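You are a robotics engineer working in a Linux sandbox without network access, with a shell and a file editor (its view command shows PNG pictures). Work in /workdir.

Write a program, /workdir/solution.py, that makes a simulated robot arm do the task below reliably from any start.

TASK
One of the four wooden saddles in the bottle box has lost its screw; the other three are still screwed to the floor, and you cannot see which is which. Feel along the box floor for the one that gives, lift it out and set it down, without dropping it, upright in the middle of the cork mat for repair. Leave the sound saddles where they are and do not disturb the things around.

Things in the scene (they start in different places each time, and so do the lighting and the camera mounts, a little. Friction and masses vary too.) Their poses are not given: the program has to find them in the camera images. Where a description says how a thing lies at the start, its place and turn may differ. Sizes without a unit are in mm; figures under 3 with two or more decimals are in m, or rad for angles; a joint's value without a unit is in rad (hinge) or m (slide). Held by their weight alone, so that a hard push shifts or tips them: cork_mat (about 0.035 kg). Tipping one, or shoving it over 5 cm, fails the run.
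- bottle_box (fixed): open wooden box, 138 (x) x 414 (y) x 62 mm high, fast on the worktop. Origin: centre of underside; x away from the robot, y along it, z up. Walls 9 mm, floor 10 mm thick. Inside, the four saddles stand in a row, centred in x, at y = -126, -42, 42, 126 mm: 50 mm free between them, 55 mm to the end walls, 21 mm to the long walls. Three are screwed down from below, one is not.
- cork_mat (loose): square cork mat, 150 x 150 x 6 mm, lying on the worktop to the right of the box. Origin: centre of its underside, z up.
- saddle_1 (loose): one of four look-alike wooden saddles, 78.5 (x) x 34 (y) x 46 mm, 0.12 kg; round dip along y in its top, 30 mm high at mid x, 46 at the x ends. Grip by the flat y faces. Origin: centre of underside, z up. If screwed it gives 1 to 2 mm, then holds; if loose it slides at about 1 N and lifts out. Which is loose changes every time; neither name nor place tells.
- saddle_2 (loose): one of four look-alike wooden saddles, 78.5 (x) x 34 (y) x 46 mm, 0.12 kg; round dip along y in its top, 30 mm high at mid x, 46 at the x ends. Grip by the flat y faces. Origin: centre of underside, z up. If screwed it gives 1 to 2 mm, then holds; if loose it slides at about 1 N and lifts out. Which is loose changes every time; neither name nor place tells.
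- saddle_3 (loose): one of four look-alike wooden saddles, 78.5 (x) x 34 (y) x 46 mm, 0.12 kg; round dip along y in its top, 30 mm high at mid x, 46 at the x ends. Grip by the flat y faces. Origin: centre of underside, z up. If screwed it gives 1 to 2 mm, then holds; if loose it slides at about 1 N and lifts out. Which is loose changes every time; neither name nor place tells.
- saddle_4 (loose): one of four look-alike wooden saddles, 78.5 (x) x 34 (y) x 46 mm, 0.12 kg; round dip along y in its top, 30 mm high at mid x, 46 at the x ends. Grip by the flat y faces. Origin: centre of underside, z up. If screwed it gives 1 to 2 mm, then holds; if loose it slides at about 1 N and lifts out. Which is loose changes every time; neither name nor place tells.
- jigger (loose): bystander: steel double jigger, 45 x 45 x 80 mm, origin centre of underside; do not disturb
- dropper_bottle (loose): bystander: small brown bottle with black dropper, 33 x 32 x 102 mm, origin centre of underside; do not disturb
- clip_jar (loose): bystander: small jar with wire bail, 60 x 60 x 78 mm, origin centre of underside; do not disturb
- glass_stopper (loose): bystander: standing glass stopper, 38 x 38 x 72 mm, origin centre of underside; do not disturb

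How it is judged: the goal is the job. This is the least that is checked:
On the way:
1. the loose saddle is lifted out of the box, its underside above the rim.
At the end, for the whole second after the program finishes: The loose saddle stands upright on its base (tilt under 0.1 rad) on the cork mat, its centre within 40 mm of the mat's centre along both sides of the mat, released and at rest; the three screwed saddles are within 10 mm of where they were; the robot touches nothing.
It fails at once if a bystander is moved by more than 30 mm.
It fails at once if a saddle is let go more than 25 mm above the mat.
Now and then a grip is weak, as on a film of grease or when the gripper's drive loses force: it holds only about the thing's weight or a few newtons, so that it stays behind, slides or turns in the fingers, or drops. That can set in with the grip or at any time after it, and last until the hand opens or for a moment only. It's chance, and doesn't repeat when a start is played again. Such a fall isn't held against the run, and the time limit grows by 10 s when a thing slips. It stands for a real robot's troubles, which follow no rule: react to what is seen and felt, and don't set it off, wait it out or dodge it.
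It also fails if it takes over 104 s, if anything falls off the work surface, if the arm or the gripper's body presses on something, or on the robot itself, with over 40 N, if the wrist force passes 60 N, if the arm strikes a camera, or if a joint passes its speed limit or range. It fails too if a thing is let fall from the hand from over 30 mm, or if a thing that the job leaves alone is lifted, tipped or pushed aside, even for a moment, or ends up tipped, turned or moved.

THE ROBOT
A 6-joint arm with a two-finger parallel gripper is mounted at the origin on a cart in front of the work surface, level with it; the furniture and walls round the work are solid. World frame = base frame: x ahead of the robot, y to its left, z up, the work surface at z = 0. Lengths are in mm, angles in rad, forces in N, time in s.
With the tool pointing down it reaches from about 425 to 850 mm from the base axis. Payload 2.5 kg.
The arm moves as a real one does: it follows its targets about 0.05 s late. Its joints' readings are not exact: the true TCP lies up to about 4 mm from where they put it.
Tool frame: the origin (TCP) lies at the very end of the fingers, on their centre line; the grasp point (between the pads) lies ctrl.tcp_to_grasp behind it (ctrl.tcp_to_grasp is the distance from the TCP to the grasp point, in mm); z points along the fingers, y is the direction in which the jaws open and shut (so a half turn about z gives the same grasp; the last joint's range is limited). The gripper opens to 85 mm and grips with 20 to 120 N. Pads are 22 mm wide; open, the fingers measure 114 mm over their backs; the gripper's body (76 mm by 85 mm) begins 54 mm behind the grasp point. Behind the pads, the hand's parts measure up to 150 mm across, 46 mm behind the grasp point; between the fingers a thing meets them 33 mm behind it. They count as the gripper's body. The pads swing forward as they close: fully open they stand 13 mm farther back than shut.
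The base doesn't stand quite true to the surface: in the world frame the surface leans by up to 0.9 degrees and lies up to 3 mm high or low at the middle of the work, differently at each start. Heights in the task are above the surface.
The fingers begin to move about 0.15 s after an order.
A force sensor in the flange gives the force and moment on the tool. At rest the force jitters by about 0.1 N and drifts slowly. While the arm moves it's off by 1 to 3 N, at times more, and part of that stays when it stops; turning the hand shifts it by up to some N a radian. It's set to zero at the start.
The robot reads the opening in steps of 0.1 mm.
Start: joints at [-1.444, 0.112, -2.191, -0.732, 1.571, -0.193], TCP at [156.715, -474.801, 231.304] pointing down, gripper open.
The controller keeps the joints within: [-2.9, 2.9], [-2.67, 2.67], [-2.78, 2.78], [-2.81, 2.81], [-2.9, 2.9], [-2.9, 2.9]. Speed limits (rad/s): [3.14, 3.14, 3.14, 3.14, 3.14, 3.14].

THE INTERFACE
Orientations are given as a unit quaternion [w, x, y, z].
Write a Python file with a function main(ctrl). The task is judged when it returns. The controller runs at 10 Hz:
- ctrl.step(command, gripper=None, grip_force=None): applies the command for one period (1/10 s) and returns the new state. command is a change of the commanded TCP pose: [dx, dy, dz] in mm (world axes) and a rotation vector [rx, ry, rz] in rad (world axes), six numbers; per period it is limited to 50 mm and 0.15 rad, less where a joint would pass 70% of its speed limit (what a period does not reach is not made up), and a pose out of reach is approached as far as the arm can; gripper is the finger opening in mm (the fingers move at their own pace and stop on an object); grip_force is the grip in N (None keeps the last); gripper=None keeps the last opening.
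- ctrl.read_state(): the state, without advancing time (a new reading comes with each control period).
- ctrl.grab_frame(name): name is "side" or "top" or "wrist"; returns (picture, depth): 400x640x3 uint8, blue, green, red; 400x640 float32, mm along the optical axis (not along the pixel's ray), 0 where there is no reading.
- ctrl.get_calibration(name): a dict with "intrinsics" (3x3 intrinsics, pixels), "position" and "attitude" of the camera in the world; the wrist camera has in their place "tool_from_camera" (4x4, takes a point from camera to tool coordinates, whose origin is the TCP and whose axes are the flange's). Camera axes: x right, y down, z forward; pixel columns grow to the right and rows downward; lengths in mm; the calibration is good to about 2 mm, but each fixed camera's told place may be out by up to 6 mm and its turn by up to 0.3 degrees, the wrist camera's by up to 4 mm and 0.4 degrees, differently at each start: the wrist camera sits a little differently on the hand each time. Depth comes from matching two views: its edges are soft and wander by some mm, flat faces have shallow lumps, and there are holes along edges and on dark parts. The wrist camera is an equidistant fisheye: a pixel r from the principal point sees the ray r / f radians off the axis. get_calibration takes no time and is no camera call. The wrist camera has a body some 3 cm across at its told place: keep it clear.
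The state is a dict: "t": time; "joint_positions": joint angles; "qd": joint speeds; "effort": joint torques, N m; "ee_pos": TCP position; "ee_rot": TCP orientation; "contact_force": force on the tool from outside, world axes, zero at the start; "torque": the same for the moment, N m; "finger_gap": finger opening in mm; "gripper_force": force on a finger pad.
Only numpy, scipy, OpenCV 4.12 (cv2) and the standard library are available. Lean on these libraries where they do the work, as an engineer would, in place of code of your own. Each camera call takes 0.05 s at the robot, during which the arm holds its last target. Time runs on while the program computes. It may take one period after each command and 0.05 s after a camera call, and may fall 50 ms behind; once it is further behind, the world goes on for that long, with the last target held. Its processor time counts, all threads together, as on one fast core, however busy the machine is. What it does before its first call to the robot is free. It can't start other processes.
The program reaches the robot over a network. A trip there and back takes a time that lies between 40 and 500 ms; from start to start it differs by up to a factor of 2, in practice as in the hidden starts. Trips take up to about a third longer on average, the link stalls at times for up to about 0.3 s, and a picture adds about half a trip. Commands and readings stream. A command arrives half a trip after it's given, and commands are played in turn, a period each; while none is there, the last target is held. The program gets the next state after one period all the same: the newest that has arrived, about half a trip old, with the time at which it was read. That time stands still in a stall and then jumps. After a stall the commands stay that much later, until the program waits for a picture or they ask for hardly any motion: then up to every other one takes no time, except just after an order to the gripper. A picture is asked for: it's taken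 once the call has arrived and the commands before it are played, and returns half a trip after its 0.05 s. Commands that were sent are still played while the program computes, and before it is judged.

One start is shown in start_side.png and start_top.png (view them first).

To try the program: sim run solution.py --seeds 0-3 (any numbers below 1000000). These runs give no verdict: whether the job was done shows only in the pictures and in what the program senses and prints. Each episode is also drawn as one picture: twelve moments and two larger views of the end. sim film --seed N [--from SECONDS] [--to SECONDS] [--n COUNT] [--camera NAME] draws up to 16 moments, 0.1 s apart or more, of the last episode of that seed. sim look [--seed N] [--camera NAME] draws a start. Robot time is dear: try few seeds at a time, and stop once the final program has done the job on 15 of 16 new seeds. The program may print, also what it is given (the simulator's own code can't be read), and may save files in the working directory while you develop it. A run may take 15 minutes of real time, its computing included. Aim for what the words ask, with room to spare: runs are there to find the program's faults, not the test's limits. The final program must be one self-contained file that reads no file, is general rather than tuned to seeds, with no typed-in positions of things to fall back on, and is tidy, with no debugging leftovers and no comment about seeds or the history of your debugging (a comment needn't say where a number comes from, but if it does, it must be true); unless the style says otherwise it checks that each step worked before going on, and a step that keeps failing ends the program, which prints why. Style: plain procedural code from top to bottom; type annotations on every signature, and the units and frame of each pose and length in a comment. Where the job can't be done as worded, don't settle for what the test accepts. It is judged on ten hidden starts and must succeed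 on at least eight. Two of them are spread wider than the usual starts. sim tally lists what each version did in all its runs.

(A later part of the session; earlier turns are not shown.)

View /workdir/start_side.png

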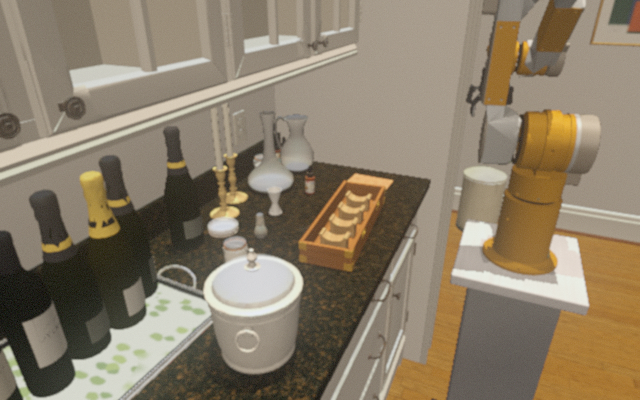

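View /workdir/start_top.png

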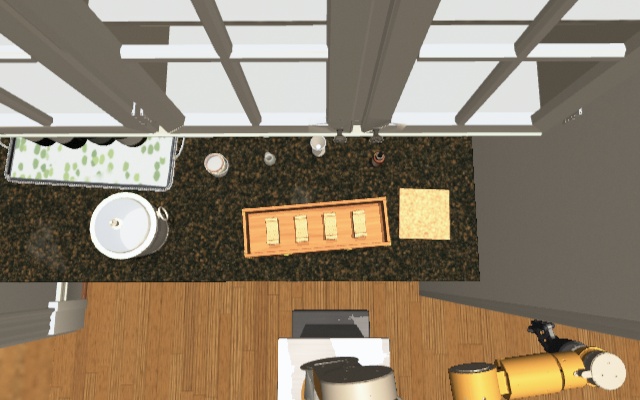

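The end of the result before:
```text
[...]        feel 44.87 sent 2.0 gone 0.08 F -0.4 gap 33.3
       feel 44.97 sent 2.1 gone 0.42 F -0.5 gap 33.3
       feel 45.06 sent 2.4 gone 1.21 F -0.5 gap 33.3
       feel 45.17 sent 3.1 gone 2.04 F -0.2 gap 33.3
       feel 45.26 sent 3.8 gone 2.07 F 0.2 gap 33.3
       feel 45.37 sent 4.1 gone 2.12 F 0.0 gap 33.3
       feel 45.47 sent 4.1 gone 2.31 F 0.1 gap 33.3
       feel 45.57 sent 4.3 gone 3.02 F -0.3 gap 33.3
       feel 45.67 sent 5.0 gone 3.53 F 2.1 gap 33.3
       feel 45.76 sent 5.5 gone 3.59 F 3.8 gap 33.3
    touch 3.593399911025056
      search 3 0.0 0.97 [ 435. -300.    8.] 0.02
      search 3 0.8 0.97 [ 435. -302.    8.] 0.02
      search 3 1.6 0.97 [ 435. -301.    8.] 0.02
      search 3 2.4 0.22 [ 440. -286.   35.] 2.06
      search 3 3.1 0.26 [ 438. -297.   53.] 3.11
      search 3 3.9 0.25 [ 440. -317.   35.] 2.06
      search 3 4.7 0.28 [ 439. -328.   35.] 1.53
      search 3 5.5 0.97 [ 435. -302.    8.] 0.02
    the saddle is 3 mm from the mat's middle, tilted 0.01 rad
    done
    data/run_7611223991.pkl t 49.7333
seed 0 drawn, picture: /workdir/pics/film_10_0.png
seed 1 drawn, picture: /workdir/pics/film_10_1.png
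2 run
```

View /workdir/pics/film_10_0.png

```bash
cd /workdir; cat > tr.py <<'E'
import pickle,sys,numpy as np,cv2
np.set_printoptions(precision=1,suppress=True,linewidth=160)
L,P=pickle.load(open(sys.argv[1],'rb')); a,b=float(sys.argv[2]),float(sys.argv[3])
for s,T in L:
    if a<=s['t']<=b: print('%.2f'%s['t'],s['ee_pos'],T[:3,3],'F',s['contact_force'],'gap %.1f gf %.1f qd %.3f'%(s['finger_gap'],s['gripper_force'],abs(s['qd']).max()))
ims=[cv2.putText(p[0].copy(),'%.1f'%p[3]['t'],(5,25),0,.8,(0,255,255),2) for p in P[2:]]
while len(ims)%3: ims.append(ims[0]*0)
cv2.imwrite('v.png',np.vstack([np.hstack(ims[i:i+3]) for i in range(0,len(ims),3)]))
E
python3 tr.py data/run_7611080395.pkl 33 48;python3 tr.py data/run_7611080395.pkl 18 20
```

View /workdir/v.png

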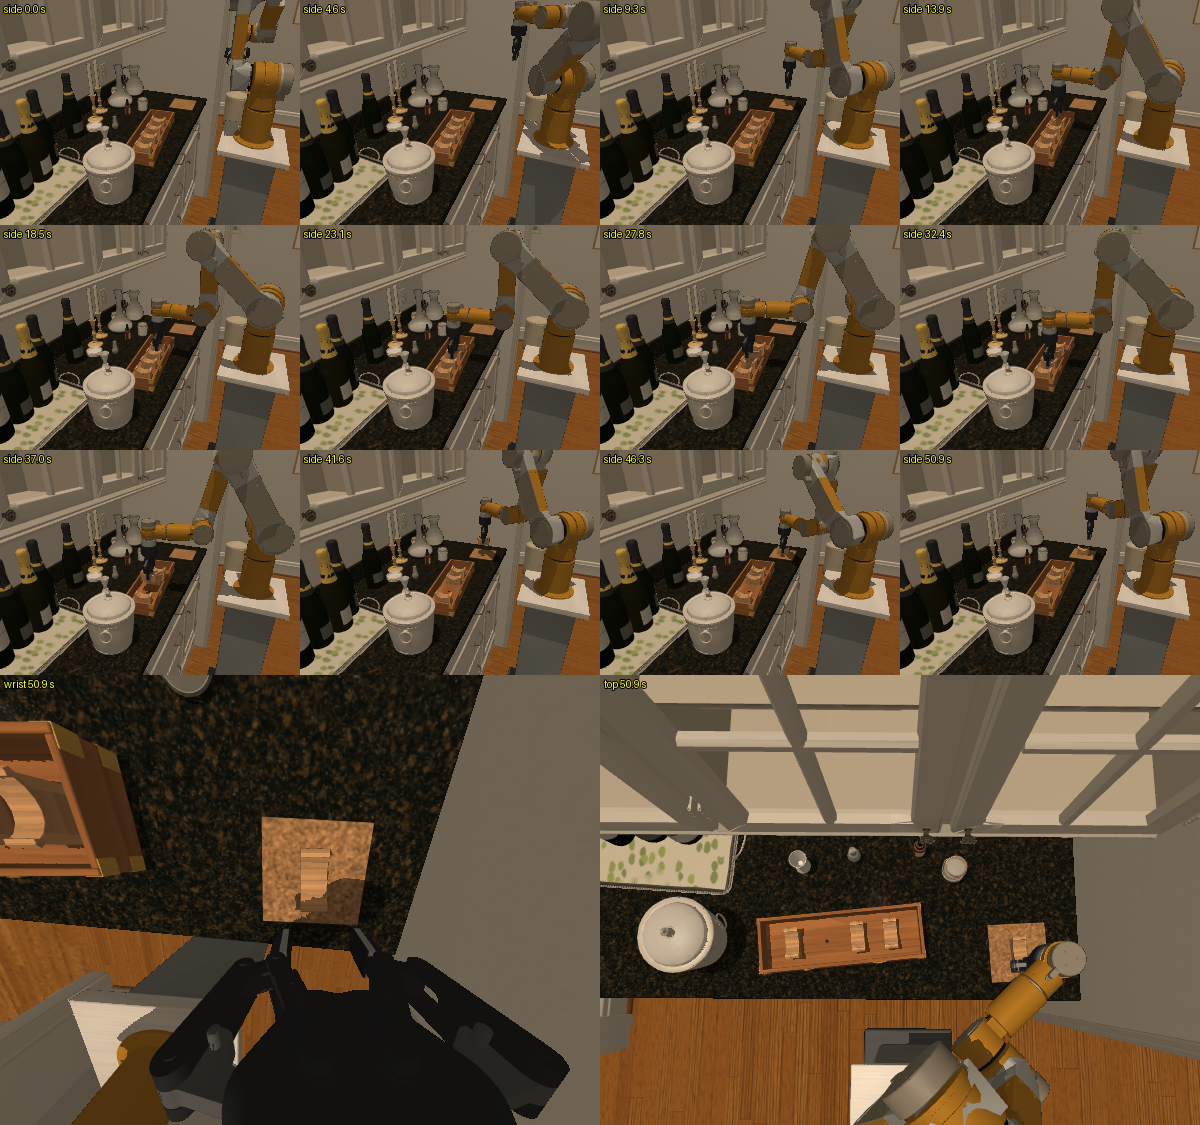

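```text
33.03 [457.9 211.   21.2] [457.9 209.6  21.1] F [-9.3 -4.1  0.5] gap 52.0 gf 0.1 qd 0.007
33.13 [457.9 210.9  21.1] [457.9 209.6  21.1] F [-8.9 -3.8  0.4] gap 52.0 gf 0.1 qd 0.004
33.23 [457.9 210.8  21.1] [457.9 209.6  21.1] F [-8.9 -3.8  0.3] gap 52.0 gf 0.1 qd 0.007
33.33 [458.  210.3  21.1] [457.9 209.6  21.1] F [-8.5 -3.7  0.5] gap 52.0 gf 0.1 qd 0.012
33.43 [458.  209.8  21.2] [457.8 210.5  21.1] F [-8.6 -3.9  0.9] gap 52.0 gf 0.2 qd 0.008
33.52 [458.  209.7  21.1] [457.6 212.7  21.1] F [-8.6 -3.7  0.4] gap 52.0 gf 0.1 qd 0.002
33.62 [458.  209.7  21.1] [457.3 215.5  21.2] F [-8.8 -3.5  0.3] gap 52.0 gf 0.1 qd 0.002
33.73 [458.1 209.7  21.1] [457.1 217.7  21.2] F [-8.8 -3.7  0.6] gap 52.0 gf 0.1 qd 0.003
33.83 [457.9 210.   21.1] [457.  218.6  21.2] F [-8.2 -4.6  0.3] gap 52.0 gf 0.0 qd 0.051
33.92 [457.8 212.4  21.4] [457.  218.6  21.2] F [-8.7 -4.7  0.8] gap 52.0 gf 0.0 qd 0.056
34.02 [457.4 215.4  21.4] [457.  218.6  21.2] F [-9.1 -4.8  0.4] gap 52.0 gf 0.0 qd 0.060
34.13 [457.2 218.   21.4] [457.  218.6  21.2] F [-8.9 -4.5  0.1] gap 52.0 gf 0.0 qd 0.037
34.23 [457.1 218.8  21.4] [457.  218.6  21.2] F [-8.6 -4.5 -0. ] gap 52.0 gf 0.0 qd 0.005
34.96 [457.2 218.8  21.3] [457.  218.6  21.2] F [-8.3 -4.9  0.3] gap 52.0 gf 0.0 qd 0.002
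35.05 [457.2 218.8  21.4] [457.  218.6  21.2] F [-8.4 -4.7  0.2] gap 52.0 gf 0.0 qd 0.001
35.16 [457.2 218.8  21.4] [457.  218.6  21.2] F [-8.2 -4.8  0.2] gap 52.0 gf 0.0 qd 0.002
35.26 [457.1 218.8  21.3] [457.  218.6  21.2] F [-8.4 -4.8  0.2] gap 52.0 gf 0.0 qd 0.001
35.36 [457.1 218.8  21.4] [457.  218.6  21.2] F [-8.4 -4.7  0.2] gap 43.6 gf 0.0 qd 0.004
35.46 [457.4 218.9  21.6] [457.  218.6  21.2] F [-8.7 -4.  -1.3] gap 33.3 gf 41.5 qd 0.020
35.56 [457.4 218.8  21.5] [457.  218.6  21.2] F [-9.5 -5.   3.3] gap 33.3 gf 42.1 qd 0.017
35.65 [457.4 218.8  21.5] [457.  218.6  21.2] F [-8.9 -4.8  1.6] gap 33.3 gf 41.9 qd 0.007
35.77 [457.4 218.8  21.6] [457.  218.5  22.2] F [-8.9 -4.9  1.8] gap 33.3 gf 41.9 qd 0.002
35.87 [457.4 218.8  21.5] [457.  218.5  25.2] F [-8.9 -4.7  1.8] gap 33.3 gf 41.9 qd 0.001
35.97 [457.4 218.8  21.5] [457.  218.5  29.9] F [-8.9 -4.8  1.8] gap 33.3 gf 41.9 qd 0.002
36.07 [457.4 218.8  21.5] [457.  218.4  36.1] F [-7.5 -4.2  1.9] gap 33.3 gf 41.9 qd 0.044
36.16 [456.3 218.5  22.3] [457.1 218.3  43.5] F [-8.9 -4.4 -1.6] gap 33.3 gf 41.5 qd 0.117
36.26 [456.5 218.6  26.9] [457.1 218.2  51.5] F [-9.3 -4.6 -2. ] gap 33.3 gf 41.5 qd 0.198
36.37 [456.8 218.6  33.8] [457.1 218.1  59.8] F [-9.2 -5.2 -1.4] gap 33.3 gf 41.5 qd 0.252
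36.46 [456.9 218.7  40.6] [457.1 218.   67.9] F [-9.  -4.5 -1.2] gap 33.3 gf 41.5 qd 0.287
36.56 [457.  218.5  48.7] [457.2 217.9  75.3] F [-8.2 -4.8 -1. ] gap 33.3 gf 41.5 qd 0.309
36.67 [457.1 218.4  57.8] [457.2 217.8  81.5] F [-8.8 -4.4 -1.5] gap 33.3 gf 41.5 qd 0.314
36.76 [457.1 218.3  65.4] [457.2 217.7  86.2] F [-9.  -4.5 -1.2] gap 33.3 gf 41.5 qd 0.302
36.86 [457.2 218.2  73.1] [457.2 217.7  89.2] F [-8.7 -4.5 -0.8] gap 33.3 gf 41.5 qd 0.269
36.97 [457.2 218.   80.2] [457.2 217.7  90.2] F [-8.6 -4.2 -1.1] gap 33.3 gf 41.5 qd 0.228
37.07 [457.1 217.9  85.2] [457.2 217.7  90.2] F [-8.3 -4.6 -1.2] gap 33.3 gf 41.5 qd 0.174
37.16 [457.  217.8  88.2] [457.2 217.7  90.2] F [-8.4 -4.1 -0.2] gap 33.3 gf 41.5 qd 0.107
37.26 [456.8 217.8  89.7] [457.2 217.7  90.2] F [-8.3 -4.8 -0.2] gap 33.3 gf 41.5 qd 0.033
37.37 [456.5 217.7  89.7] [457.2 217.7  90.2] F [-8.5 -4.9 -0.6] gap 33.3 gf 41.5 qd 0.004
37.98 [457.2 217.8  90.1] [457.1 216.5  90.1] F [-8.6 -5.2 -0.7] gap 33.3 gf 41.5 qd 0.003
38.08 [457.2 217.8  90.1] [456.9 213.   90.1] F [-8.7 -5.  -0.7] gap 33.3 gf 41.5 qd 0.002
38.18 [457.2 217.8  90.1] [456.6 207.2  90. ] F [-8.6 -5.1 -0.8] gap 33.3 gf 41.5 qd 0.002
38.29 [457.6 217.   90.1] [456.1 199.1  89.9] F [-8.3 -4.4 -1. ] gap 33.3 gf 41.5 qd 0.029
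38.38 [457.3 214.7  89.7] [455.5 188.9  89.8] F [-8.6 -4.6 -0.3] gap 33.3 gf 41.5 qd 0.078
38.48 [456.8 209.6  89.6] [454.8 176.6  89.7] F [-8.8 -3.6 -0.8] gap 33.3 gf 41.5 qd 0.126
38.59 [456.4 201.5  89.8] [454.  162.3  89.5] F [-9.  -4.4 -1.3] gap 33.3 gf 41.5 qd 0.169
38.69 [455.8 191.9  89.7] [453.1 146.3  89.3] F [-8.1 -4.3 -1.3] gap 33.3 gf 41.5 qd 0.217
38.78 [455.2 181.2  89.7] [452.  128.5  89.1] F [-7.9 -4.5 -0.9] gap 33.3 gf 41.5 qd 0.259
38.88 [454.5 167.6  89.6] [450.9 109.3  88.9] F [-9.1 -4.6 -0.6] gap 33.3 gf 41.5 qd 0.305
38.99 [453.6 150.7  89.5] [449.7  88.8  88.6] F [-8.9 -3.4 -0.5] gap 33.3 gf 41.5 qd 0.349
39.08 [452.7 134.9  89.3] [448.5  67.1  88.4] F [-8.7 -3.1 -0.6] gap 33.3 gf 41.5 qd 0.388
39.18 [451.7 116.2  89.2] [447.2  44.6  88.1] F [-9.9 -3.6 -1. ] gap 33.3 gf 41.5 qd 0.426
39.28 [450.6  96.2  89. ] [445.8  21.4  87.9] F [-8.6 -4.3 -1.2] gap 33.3 gf 41.5 qd 0.462
39.38 [449.4  74.9  88.8] [444.5  -2.3  87.6] F [-8.3 -4.1 -0.6] gap 33.3 gf 41.5 qd 0.493
39.49 [448.   50.7  88.6] [443.1 -26.2  87.3] F [-9.2 -3.9 -1.2] gap 33.3 gf 41.5 qd 0.516
39.59 [446.7  27.7  88.3] [441.7 -50.1  87. ] F [-8.5 -4.1 -0.5] gap 33.3 gf 41.5 qd 0.532
39.68 [445.5   6.1  88.1] [440.3 -73.8  86.7] F [-8.  -3.4 -0.5] gap 33.3 gf 41.5 qd 0.545
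39.78 [444.2 -17.8  88.1] [439.  -97.   86.5] F [-8.9 -4.9 -1.4] gap 33.3 gf 41.5 qd 0.543
39.89 [442.5 -43.7  88.3] [ 437.7 -119.6   86.2] F [-8.3 -5.1 -0.2] gap 33.3 gf 41.5 qd 0.534
39.98 [441.4 -65.6  88.5] [ 436.4 -141.2   85.9] F [-8.7 -3.3 -1.2] gap 33.3 gf 41.5 qd 0.521
40.08 [440.1 -89.1  88.4] [ 435.2 -161.7   85.7] F [-9.4 -4.6 -1.5] gap 33.3 gf 41.5 qd 0.500
40.18 [ 438.7 -111.9   88.1] [ 434.1 -181.    85.5] F [-8.2 -3.9 -1.1] gap 33.3 gf 41.5 qd 0.473
40.28 [ 437.3 -133.9   87.8] [ 433.1 -198.7   85.3] F [-8.6 -3.2 -0.4] gap 33.3 gf 41.5 qd 0.439
40.39 [ 435.9 -156.5   87.5] [ 432.2 -214.8   85.1] F [-9.7 -4.  -0.9] gap 33.3 gf 41.5 qd 0.403
40.48 [ 434.7 -174.6   87.2] [ 431.3 -229.    84.9] F [-7.5 -4.7 -0.7] gap 33.3 gf 41.5 qd 0.369
40.58 [ 433.6 -192.9   86.9] [ 430.6 -241.3   84.8] F [-8.  -4.  -1.5] gap 33.3 gf 41.5 qd 0.329
40.69 [ 432.4 -210.9   86.6] [ 430.  -251.6   84.6] F [-8.5 -4.8 -0.6] gap 33.3 gf 41.5 qd 0.285
40.78 [ 431.6 -224.4   85.9] [ 429.6 -259.6   84.5] F [-8.8 -4.9 -1.4] gap 33.3 gf 41.5 qd 0.247
40.88 [ 430.8 -237.2   85.2] [ 429.2 -265.5   84.5] F [-9.5 -4.2 -0.5] gap 33.3 gf 41.5 qd 0.206
40.98 [ 430.1 -248.1   84.8] [ 429.  -269.    84.4] F [-8.7 -5.1 -1.3] gap 33.3 gf 41.5 qd 0.169
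41.09 [ 429.6 -257.4   84.5] [ 428.9 -270.1   84.4] F [-8.6 -4.5 -0.4] gap 33.3 gf 41.5 qd 0.129
41.19 [ 429.2 -263.8   84.4] [ 428.9 -270.1   83.4] F [-8.4 -4.4 -1.3] gap 33.3 gf 41.5 qd 0.092
41.28 [ 429.  -267.6   84.3] [ 428.9 -270.1   80.5] F [-8.4 -4.4 -1. ] gap 33.3 gf 41.5 qd 0.057
41.38 [ 428.9 -269.7   84.3] [ 428.9 -270.    75.9] F [-8.4 -4.5 -1.2] gap 33.3 gf 41.5 qd 0.017
41.49 [ 428.7 -269.7   83.4] [ 428.9 -270.    69.9] F [-8.6 -3.8 -1.3] gap 33.3 gf 41.5 qd 0.042
41.59 [ 429.  -269.9   81.3] [ 428.9 -269.9   63.2] F [-8.5 -4.8 -0.7] gap 33.3 gf 41.5 qd 0.133
41.69 [ 429.  -269.9   77.1] [ 428.9 -269.8   56.1] F [-8.9 -4.2 -0.7] gap 33.3 gf 41.5 qd 0.186
41.79 [ 429.  -269.8   71.4] [ 428.8 -269.7   49.3] F [-8.9 -4.4 -0.4] gap 33.3 gf 41.5 qd 0.232
41.88 [ 428.7 -269.6   65.1] [ 428.8 -269.6   43.4] F [-8.8 -4.4 -0.3] gap 33.3 gf 41.5 qd 0.258
41.98 [ 428.6 -269.6   58. ] [ 428.8 -269.6   38.8] F [-8.6 -5.  -1. ] gap 33.3 gf 41.5 qd 0.264
42.08 [ 428.6 -269.6   51.1] [ 428.8 -269.5   35.8] F [-8.  -4.4 -1. ] gap 33.3 gf 41.5 qd 0.251
42.18 [ 428.6 -269.5   44.9] [ 428.8 -269.5   34.8] F [-8.3 -4.4 -1. ] gap 33.3 gf 41.5 qd 0.217
42.28 [ 428.6 -269.6   39.9] [ 428.8 -269.5   34.8] F [-8.8 -4.9 -1. ] gap 33.3 gf 41.5 qd 0.162
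42.38 [ 428.6 -269.5   36.4] [ 428.8 -269.5   34.8] F [-9.3 -4.5 -1.1] gap 33.3 gf 41.5 qd 0.099
42.49 [ 428.6 -269.6   34.7] [ 428.8 -269.5   34.8] F [-8.7 -4.6 -0.6] gap 33.3 gf 41.5 qd 0.035
42.58 [ 428.7 -269.7   34.8] [ 428.8 -269.5   34.8] F [-8.8 -4.6 -0.3] gap 33.3 gf 41.5 qd 0.003
43.22 [ 428.9 -269.5   34.8] [ 428.8 -269.5   34.3] F [-8.5 -4.5 -0.5] gap 33.3 gf 41.5 qd 0.002
43.31 [ 428.9 -269.5   34.8] [ 428.8 -269.4   32.7] F [-8.4 -4.5 -0.5] gap 33.3 gf 41.5 qd 0.002
43.41 [ 428.9 -269.5   34.7] [ 428.8 -269.3   30.3] F [-8.7 -4.1 -0.8] gap 33.3 gf 41.5 qd 0.002
43.52 [ 429.  -269.5   34.8] [ 428.7 -269.2   27.4] F [-8.6 -4.1 -0.6] gap 33.3 gf 41.5 qd 0.023
43.62 [ 428.9 -269.4   33.6] [ 428.7 -269.1   24.3] F [-8.5 -4.4 -0.6] gap 33.3 gf 41.5 qd 0.070
43.72 [ 428.8 -269.1   31. ] [ 428.7 -269.    21.4] F [-9.3 -4.5 -0.8] gap 33.3 gf 41.5 qd 0.102
43.81 [ 428.8 -269.1   28.2] [ 428.6 -268.9   19. ] F [-8.5 -4.5 -0.7] gap 33.3 gf 41.5 qd 0.116
43.91 [ 428.7 -268.9   25. ] [ 428.6 -268.8   17.4] F [-8.3 -4.7 -0.8] gap 33.3 gf 41.5 qd 0.119
44.02 [ 428.7 -268.8   21.6] [ 428.6 -268.8   16.9] F [-8.7 -5.  -0.4] gap 33.3 gf 41.5 qd 0.107
44.10 [ 428.6 -268.7   19.5] [ 428.6 -268.8   16.9] F [-8.7 -4.8 -0.8] gap 33.3 gf 41.5 qd 0.085
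44.22 [ 428.6 -268.7   17.4] [ 428.6 -268.8   16.9] F [-8.4 -4.3 -1.2] gap 33.3 gf 41.5 qd 0.048
44.31 [ 428.6 -268.6   16.7] [ 428.6 -268.8   16.9] F [-8.7 -4.1 -0.9] gap 33.3 gf 41.5 qd 0.017
44.41 [ 428.7 -268.7   16.8] [ 428.6 -268.8   16.9] F [-9.2 -4.5 -1.1] gap 33.3 gf 41.5 qd 0.004
44.52 [ 428.7 -268.7   16.7] [ 428.6 -268.8   16.9] F [-8.8 -4.2 -1.1] gap 33.3 gf 41.5 qd 0.004
44.61 [ 428.7 -268.7   16.8] [ 428.6 -268.8   16.9] F [-8.9 -4.4 -0.8] gap 33.3 gf 41.5 qd 0.004
44.71 [ 428.7 -268.7   16.8] [ 428.6 -268.8   16.2] F [-9.1 -4.4 -1. ] gap 33.3 gf 41.5 qd 0.001
44.81 [ 428.7 -268.7   16.8] [ 428.6 -268.8   15.5] F [-9.1 -4.3 -1. ] gap 33.3 gf 41.5 qd 0.003
44.92 [ 428.7 -268.7   16.7] [ 428.6 -268.8   14.9] F [-9.  -4.1 -1.1] gap 33.3 gf 41.5 qd 0.001
45.01 [ 428.8 -268.8   16.7] [ 428.6 -268.8   14.8] F [-8.8 -4.6 -0.7] gap 33.3 gf 41.5 qd 0.024
45.12 [ 428.7 -268.7   15.8] [ 428.6 -268.8   14.8] F [-8.9 -4.8 -1.2] gap 33.3 gf 41.5 qd 0.027
45.21 [ 428.7 -268.7   15.1] [ 428.6 -268.8   14.1] F [-8.8 -4.8 -0.9] gap 33.3 gf 41.5 qd 0.026
45.31 [ 428.6 -268.6   14.7] [ 428.6 -268.8   13.4] F [-9.1 -4.4 -1.3] gap 33.3 gf 41.5 qd 0.003
45.42 [ 428.6 -268.6   14.7] [ 428.6 -268.8   12.8] F [-9.1 -4.7 -1.3] gap 33.3 gf 41.5 qd 0.003
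45.51 [ 428.8 -268.8   14.5] [ 428.6 -268.8   12.8] F [-8.9 -4.9 -1.1] gap 33.3 gf 41.5 qd 0.026
45.61 [ 428.7 -268.7   13.6] [ 428.6 -268.8   12.6] F [-9.1 -4.8 -0.4] gap 33.3 gf 41.7 qd 0.034
45.72 [ 429.1 -269.1   13.5] [ 428.6 -268.8   11.9] F [-10.6  -2.5   6.3] gap 33.3 gf 42.4 qd 0.027
45.81 [ 429.2 -269.2   13.5] [ 428.6 -268.8   13.6] F [-11.   -2.5   7.5] gap 33.3 gf 42.6 qd 0.001
45.92 [ 429.2 -269.2   13.5] [ 428.6 -268.8   13.6] F [-11.7  -1.7   8.9] gap 33.3 gf 42.7 qd 0.015
46.02 [ 429.5 -269.5   13.5] [ 428.6 -268.8   13.6] F [-12.8  -0.8  13.4] gap 33.3 gf 43.3 qd 0.029
46.11 [ 429.5 -269.5   13.6] [ 428.6 -268.8   13.6] F [-9.6 -3.7  4.7] gap 33.3 gf 42.2 qd 0.052
46.20 [ 429.3 -269.3   13.6] [ 428.6 -268.8   13.6] F [-8.9 -4.7  1.4] gap 33.3 gf 41.6 qd 0.015
46.32 [ 429.3 -269.3   13.6] [ 428.6 -268.8   13.6] F [-8.5 -5.1  1.3] gap 33.3 gf 41.8 qd 0.014
46.41 [ 429.1 -269.1   13.6] [ 428.6 -268.8   13.6] F [-8.6 -4.8  1. ] gap 33.3 gf 41.8 qd 0.008
46.51 [ 428.9 -268.9   13.6] [ 428.6 -268.8   13.6] F [-8.7 -4.9  0.7] gap 33.3 gf 41.8 qd 0.006
46.61 [ 428.7 -268.8   13.6] [ 428.6 -268.8   13.6] F [-8.4 -5.1  0.7] gap 33.3 gf 41.8 qd 0.003
46.72 [ 428.4 -268.4   13.2] [ 428.6 -268.8   13.6] F [-9.1 -4.6 -0.3] gap 41.6 gf 0.0 qd 0.007
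46.81 [ 428.4 -268.5   13.3] [ 428.6 -268.8   13.6] F [-8.7 -4.7  0.2] gap 51.8 gf 0.0 qd 0.004
46.91 [ 428.4 -268.4   13.3] [ 428.6 -268.8   15.7] F [-8.6 -4.5  0. ] gap 52.0 gf 0.0 qd 0.003
47.02 [ 428.5 -268.5   13.4] [ 428.6 -268.9   21.8] F [-8.7 -4.5 -0.1] gap 52.0 gf 0.0 qd 0.002
47.10 [ 428.4 -268.5   13.4] [ 428.7 -269.    31. ] F [-8.6 -4.4 -0.1] gap 52.0 gf 0.0 qd 0.002
47.21 [ 428.2 -268.3   14.3] [ 428.7 -269.1   42.3] F [-9.1 -4.1 -0.9] gap 52.0 gf 0.0 qd 0.085
47.32 [ 428.1 -268.2   19.2] [ 428.7 -269.3   54.4] F [-8.6 -4.2 -0.3] gap 52.0 gf 0.0 qd 0.251
47.42 [ 428.4 -268.5   28. ] [ 428.8 -269.4   65.7] F [-8.1 -4.  -0.2] gap 52.0 gf 0.0 qd 0.369
47.51 [ 428.6 -268.6   38. ] [ 428.8 -269.6   74.9] F [-8.7 -4.8 -0.5] gap 52.0 gf 0.0 qd 0.440
47.61 [ 428.8 -268.8   50.3] [ 428.8 -269.6   81. ] F [-9.3 -4.7 -1. ] gap 52.0 gf 0.0 qd 0.457
47.71 [ 429.  -269.    62.3] [ 428.8 -269.7   83.1] F [-9.  -4.2 -0.5] gap 52.0 gf 0.0 qd 0.421
47.81 [ 429.2 -269.1   72.7] [ 425.5 -270.    85.9] F [-7.8 -4.9  0.1] gap 52.0 gf 0.0 qd 0.337
47.91 [ 429.3 -269.3   80.2] [ 416.8 -271.    93.5] F [-7.1 -3.8 -0. ] gap 52.0 gf 0.0 qd 0.222
18.03 [472.5  68.6  19.2] [472.4  69.7  19.3] F [-8.6 -5.5  0.1] gap 52.0 gf 0.4 qd 0.016
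18.13 [472.5  68.6  19.2] [472.3  70.2  19.3] F [-7.8 -7.4 -0.9] gap 52.0 gf 1.5 qd 0.013
18.23 [472.5  68.6  19.2] [472.3  70.3  19.3] F [-7.7 -8.9 -1.2] gap 52.0 gf 2.1 qd 0.007
18.33 [472.5  68.7  19.2] [472.3  70.3  19.3] F [-7.3 -9.8 -1.9] gap 52.0 gf 2.5 qd 0.006
18.43 [472.5  68.7  19.3] [472.3  70.3  19.3] F [ -7.2 -11.3  -1.9] gap 52.0 gf 3.4 qd 0.011
18.52 [472.5  68.7  19.3] [472.5  68.4  19.3] F [ -6.8 -12.3  -2.1] gap 52.0 gf 3.8 qd 0.001
18.62 [472.5  68.7  19.3] [472.6  67.4  19.3] F [ -6.8 -12.3  -2.5] gap 52.0 gf 3.8 qd 0.001
18.73 [472.5  68.7  19.3] [472.9  64.8  19.2] F [ -6.8 -12.2  -2.2] gap 52.0 gf 3.9 qd 0.002
18.82 [472.5  68.7  19.3] [473.2  61.7  19.2] F [ -8.  -10.   -0.9] gap 52.0 gf 2.7 qd 0.040
18.93 [472.5  68.7  19.2] [473.5  59.1  19.2] F [-8.8 -7.3 -0. ] gap 52.0 gf 1.1 qd 0.030
19.02 [472.9  67.8  19.3] [473.6  58.1  19.1] F [-8.3 -4.7 -0.1] gap 52.0 gf 0.0 qd 0.063
19.13 [473.4  64.1  19.3] [473.6  58.1  21.2] F [-8.6 -4.3 -0.1] gap 52.0 gf 0.0 qd 0.078
19.22 [473.7  61.1  19.3] [473.6  58.   26.9] F [-8.8 -3.7  0.3] gap 52.0 gf 0.0 qd 0.058
19.33 [474.   58.7  19.3] [473.7  57.9  35.5] F [-9.2 -4.2 -0.6] gap 52.0 gf 0.0 qd 0.023
19.43 [473.8  58.3  20.2] [473.8  57.8  45.6] F [-9.  -4.3 -0.7] gap 52.0 gf 0.0 qd 0.092
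19.52 [473.2  58.3  24. ] [473.9  57.7  55.8] F [-8.9 -4.8 -0.8] gap 52.0 gf 0.0 qd 0.261
19.62 [473.5  58.2  32. ] [474.   57.5  64.4] F [-8.8 -4.1 -0.3] gap 52.0 gf 0.0 qd 0.375
19.73 [473.8  58.2  42. ] [474.   57.5  70.1] F [-9.1 -4.3 -0.2] gap 52.0 gf 0.0 qd 0.433
19.83 [474.1  58.1  53.5] [474.1  57.5  72.1] F [-9.  -4.5 -0.9] gap 52.0 gf 0.0 qd 0.425
19.93 [474.3  58.   62.2] [473.6  61.6  72.2] F [-8.6 -4.6  0.4] gap 52.0 gf 0.0 qd 0.353
```

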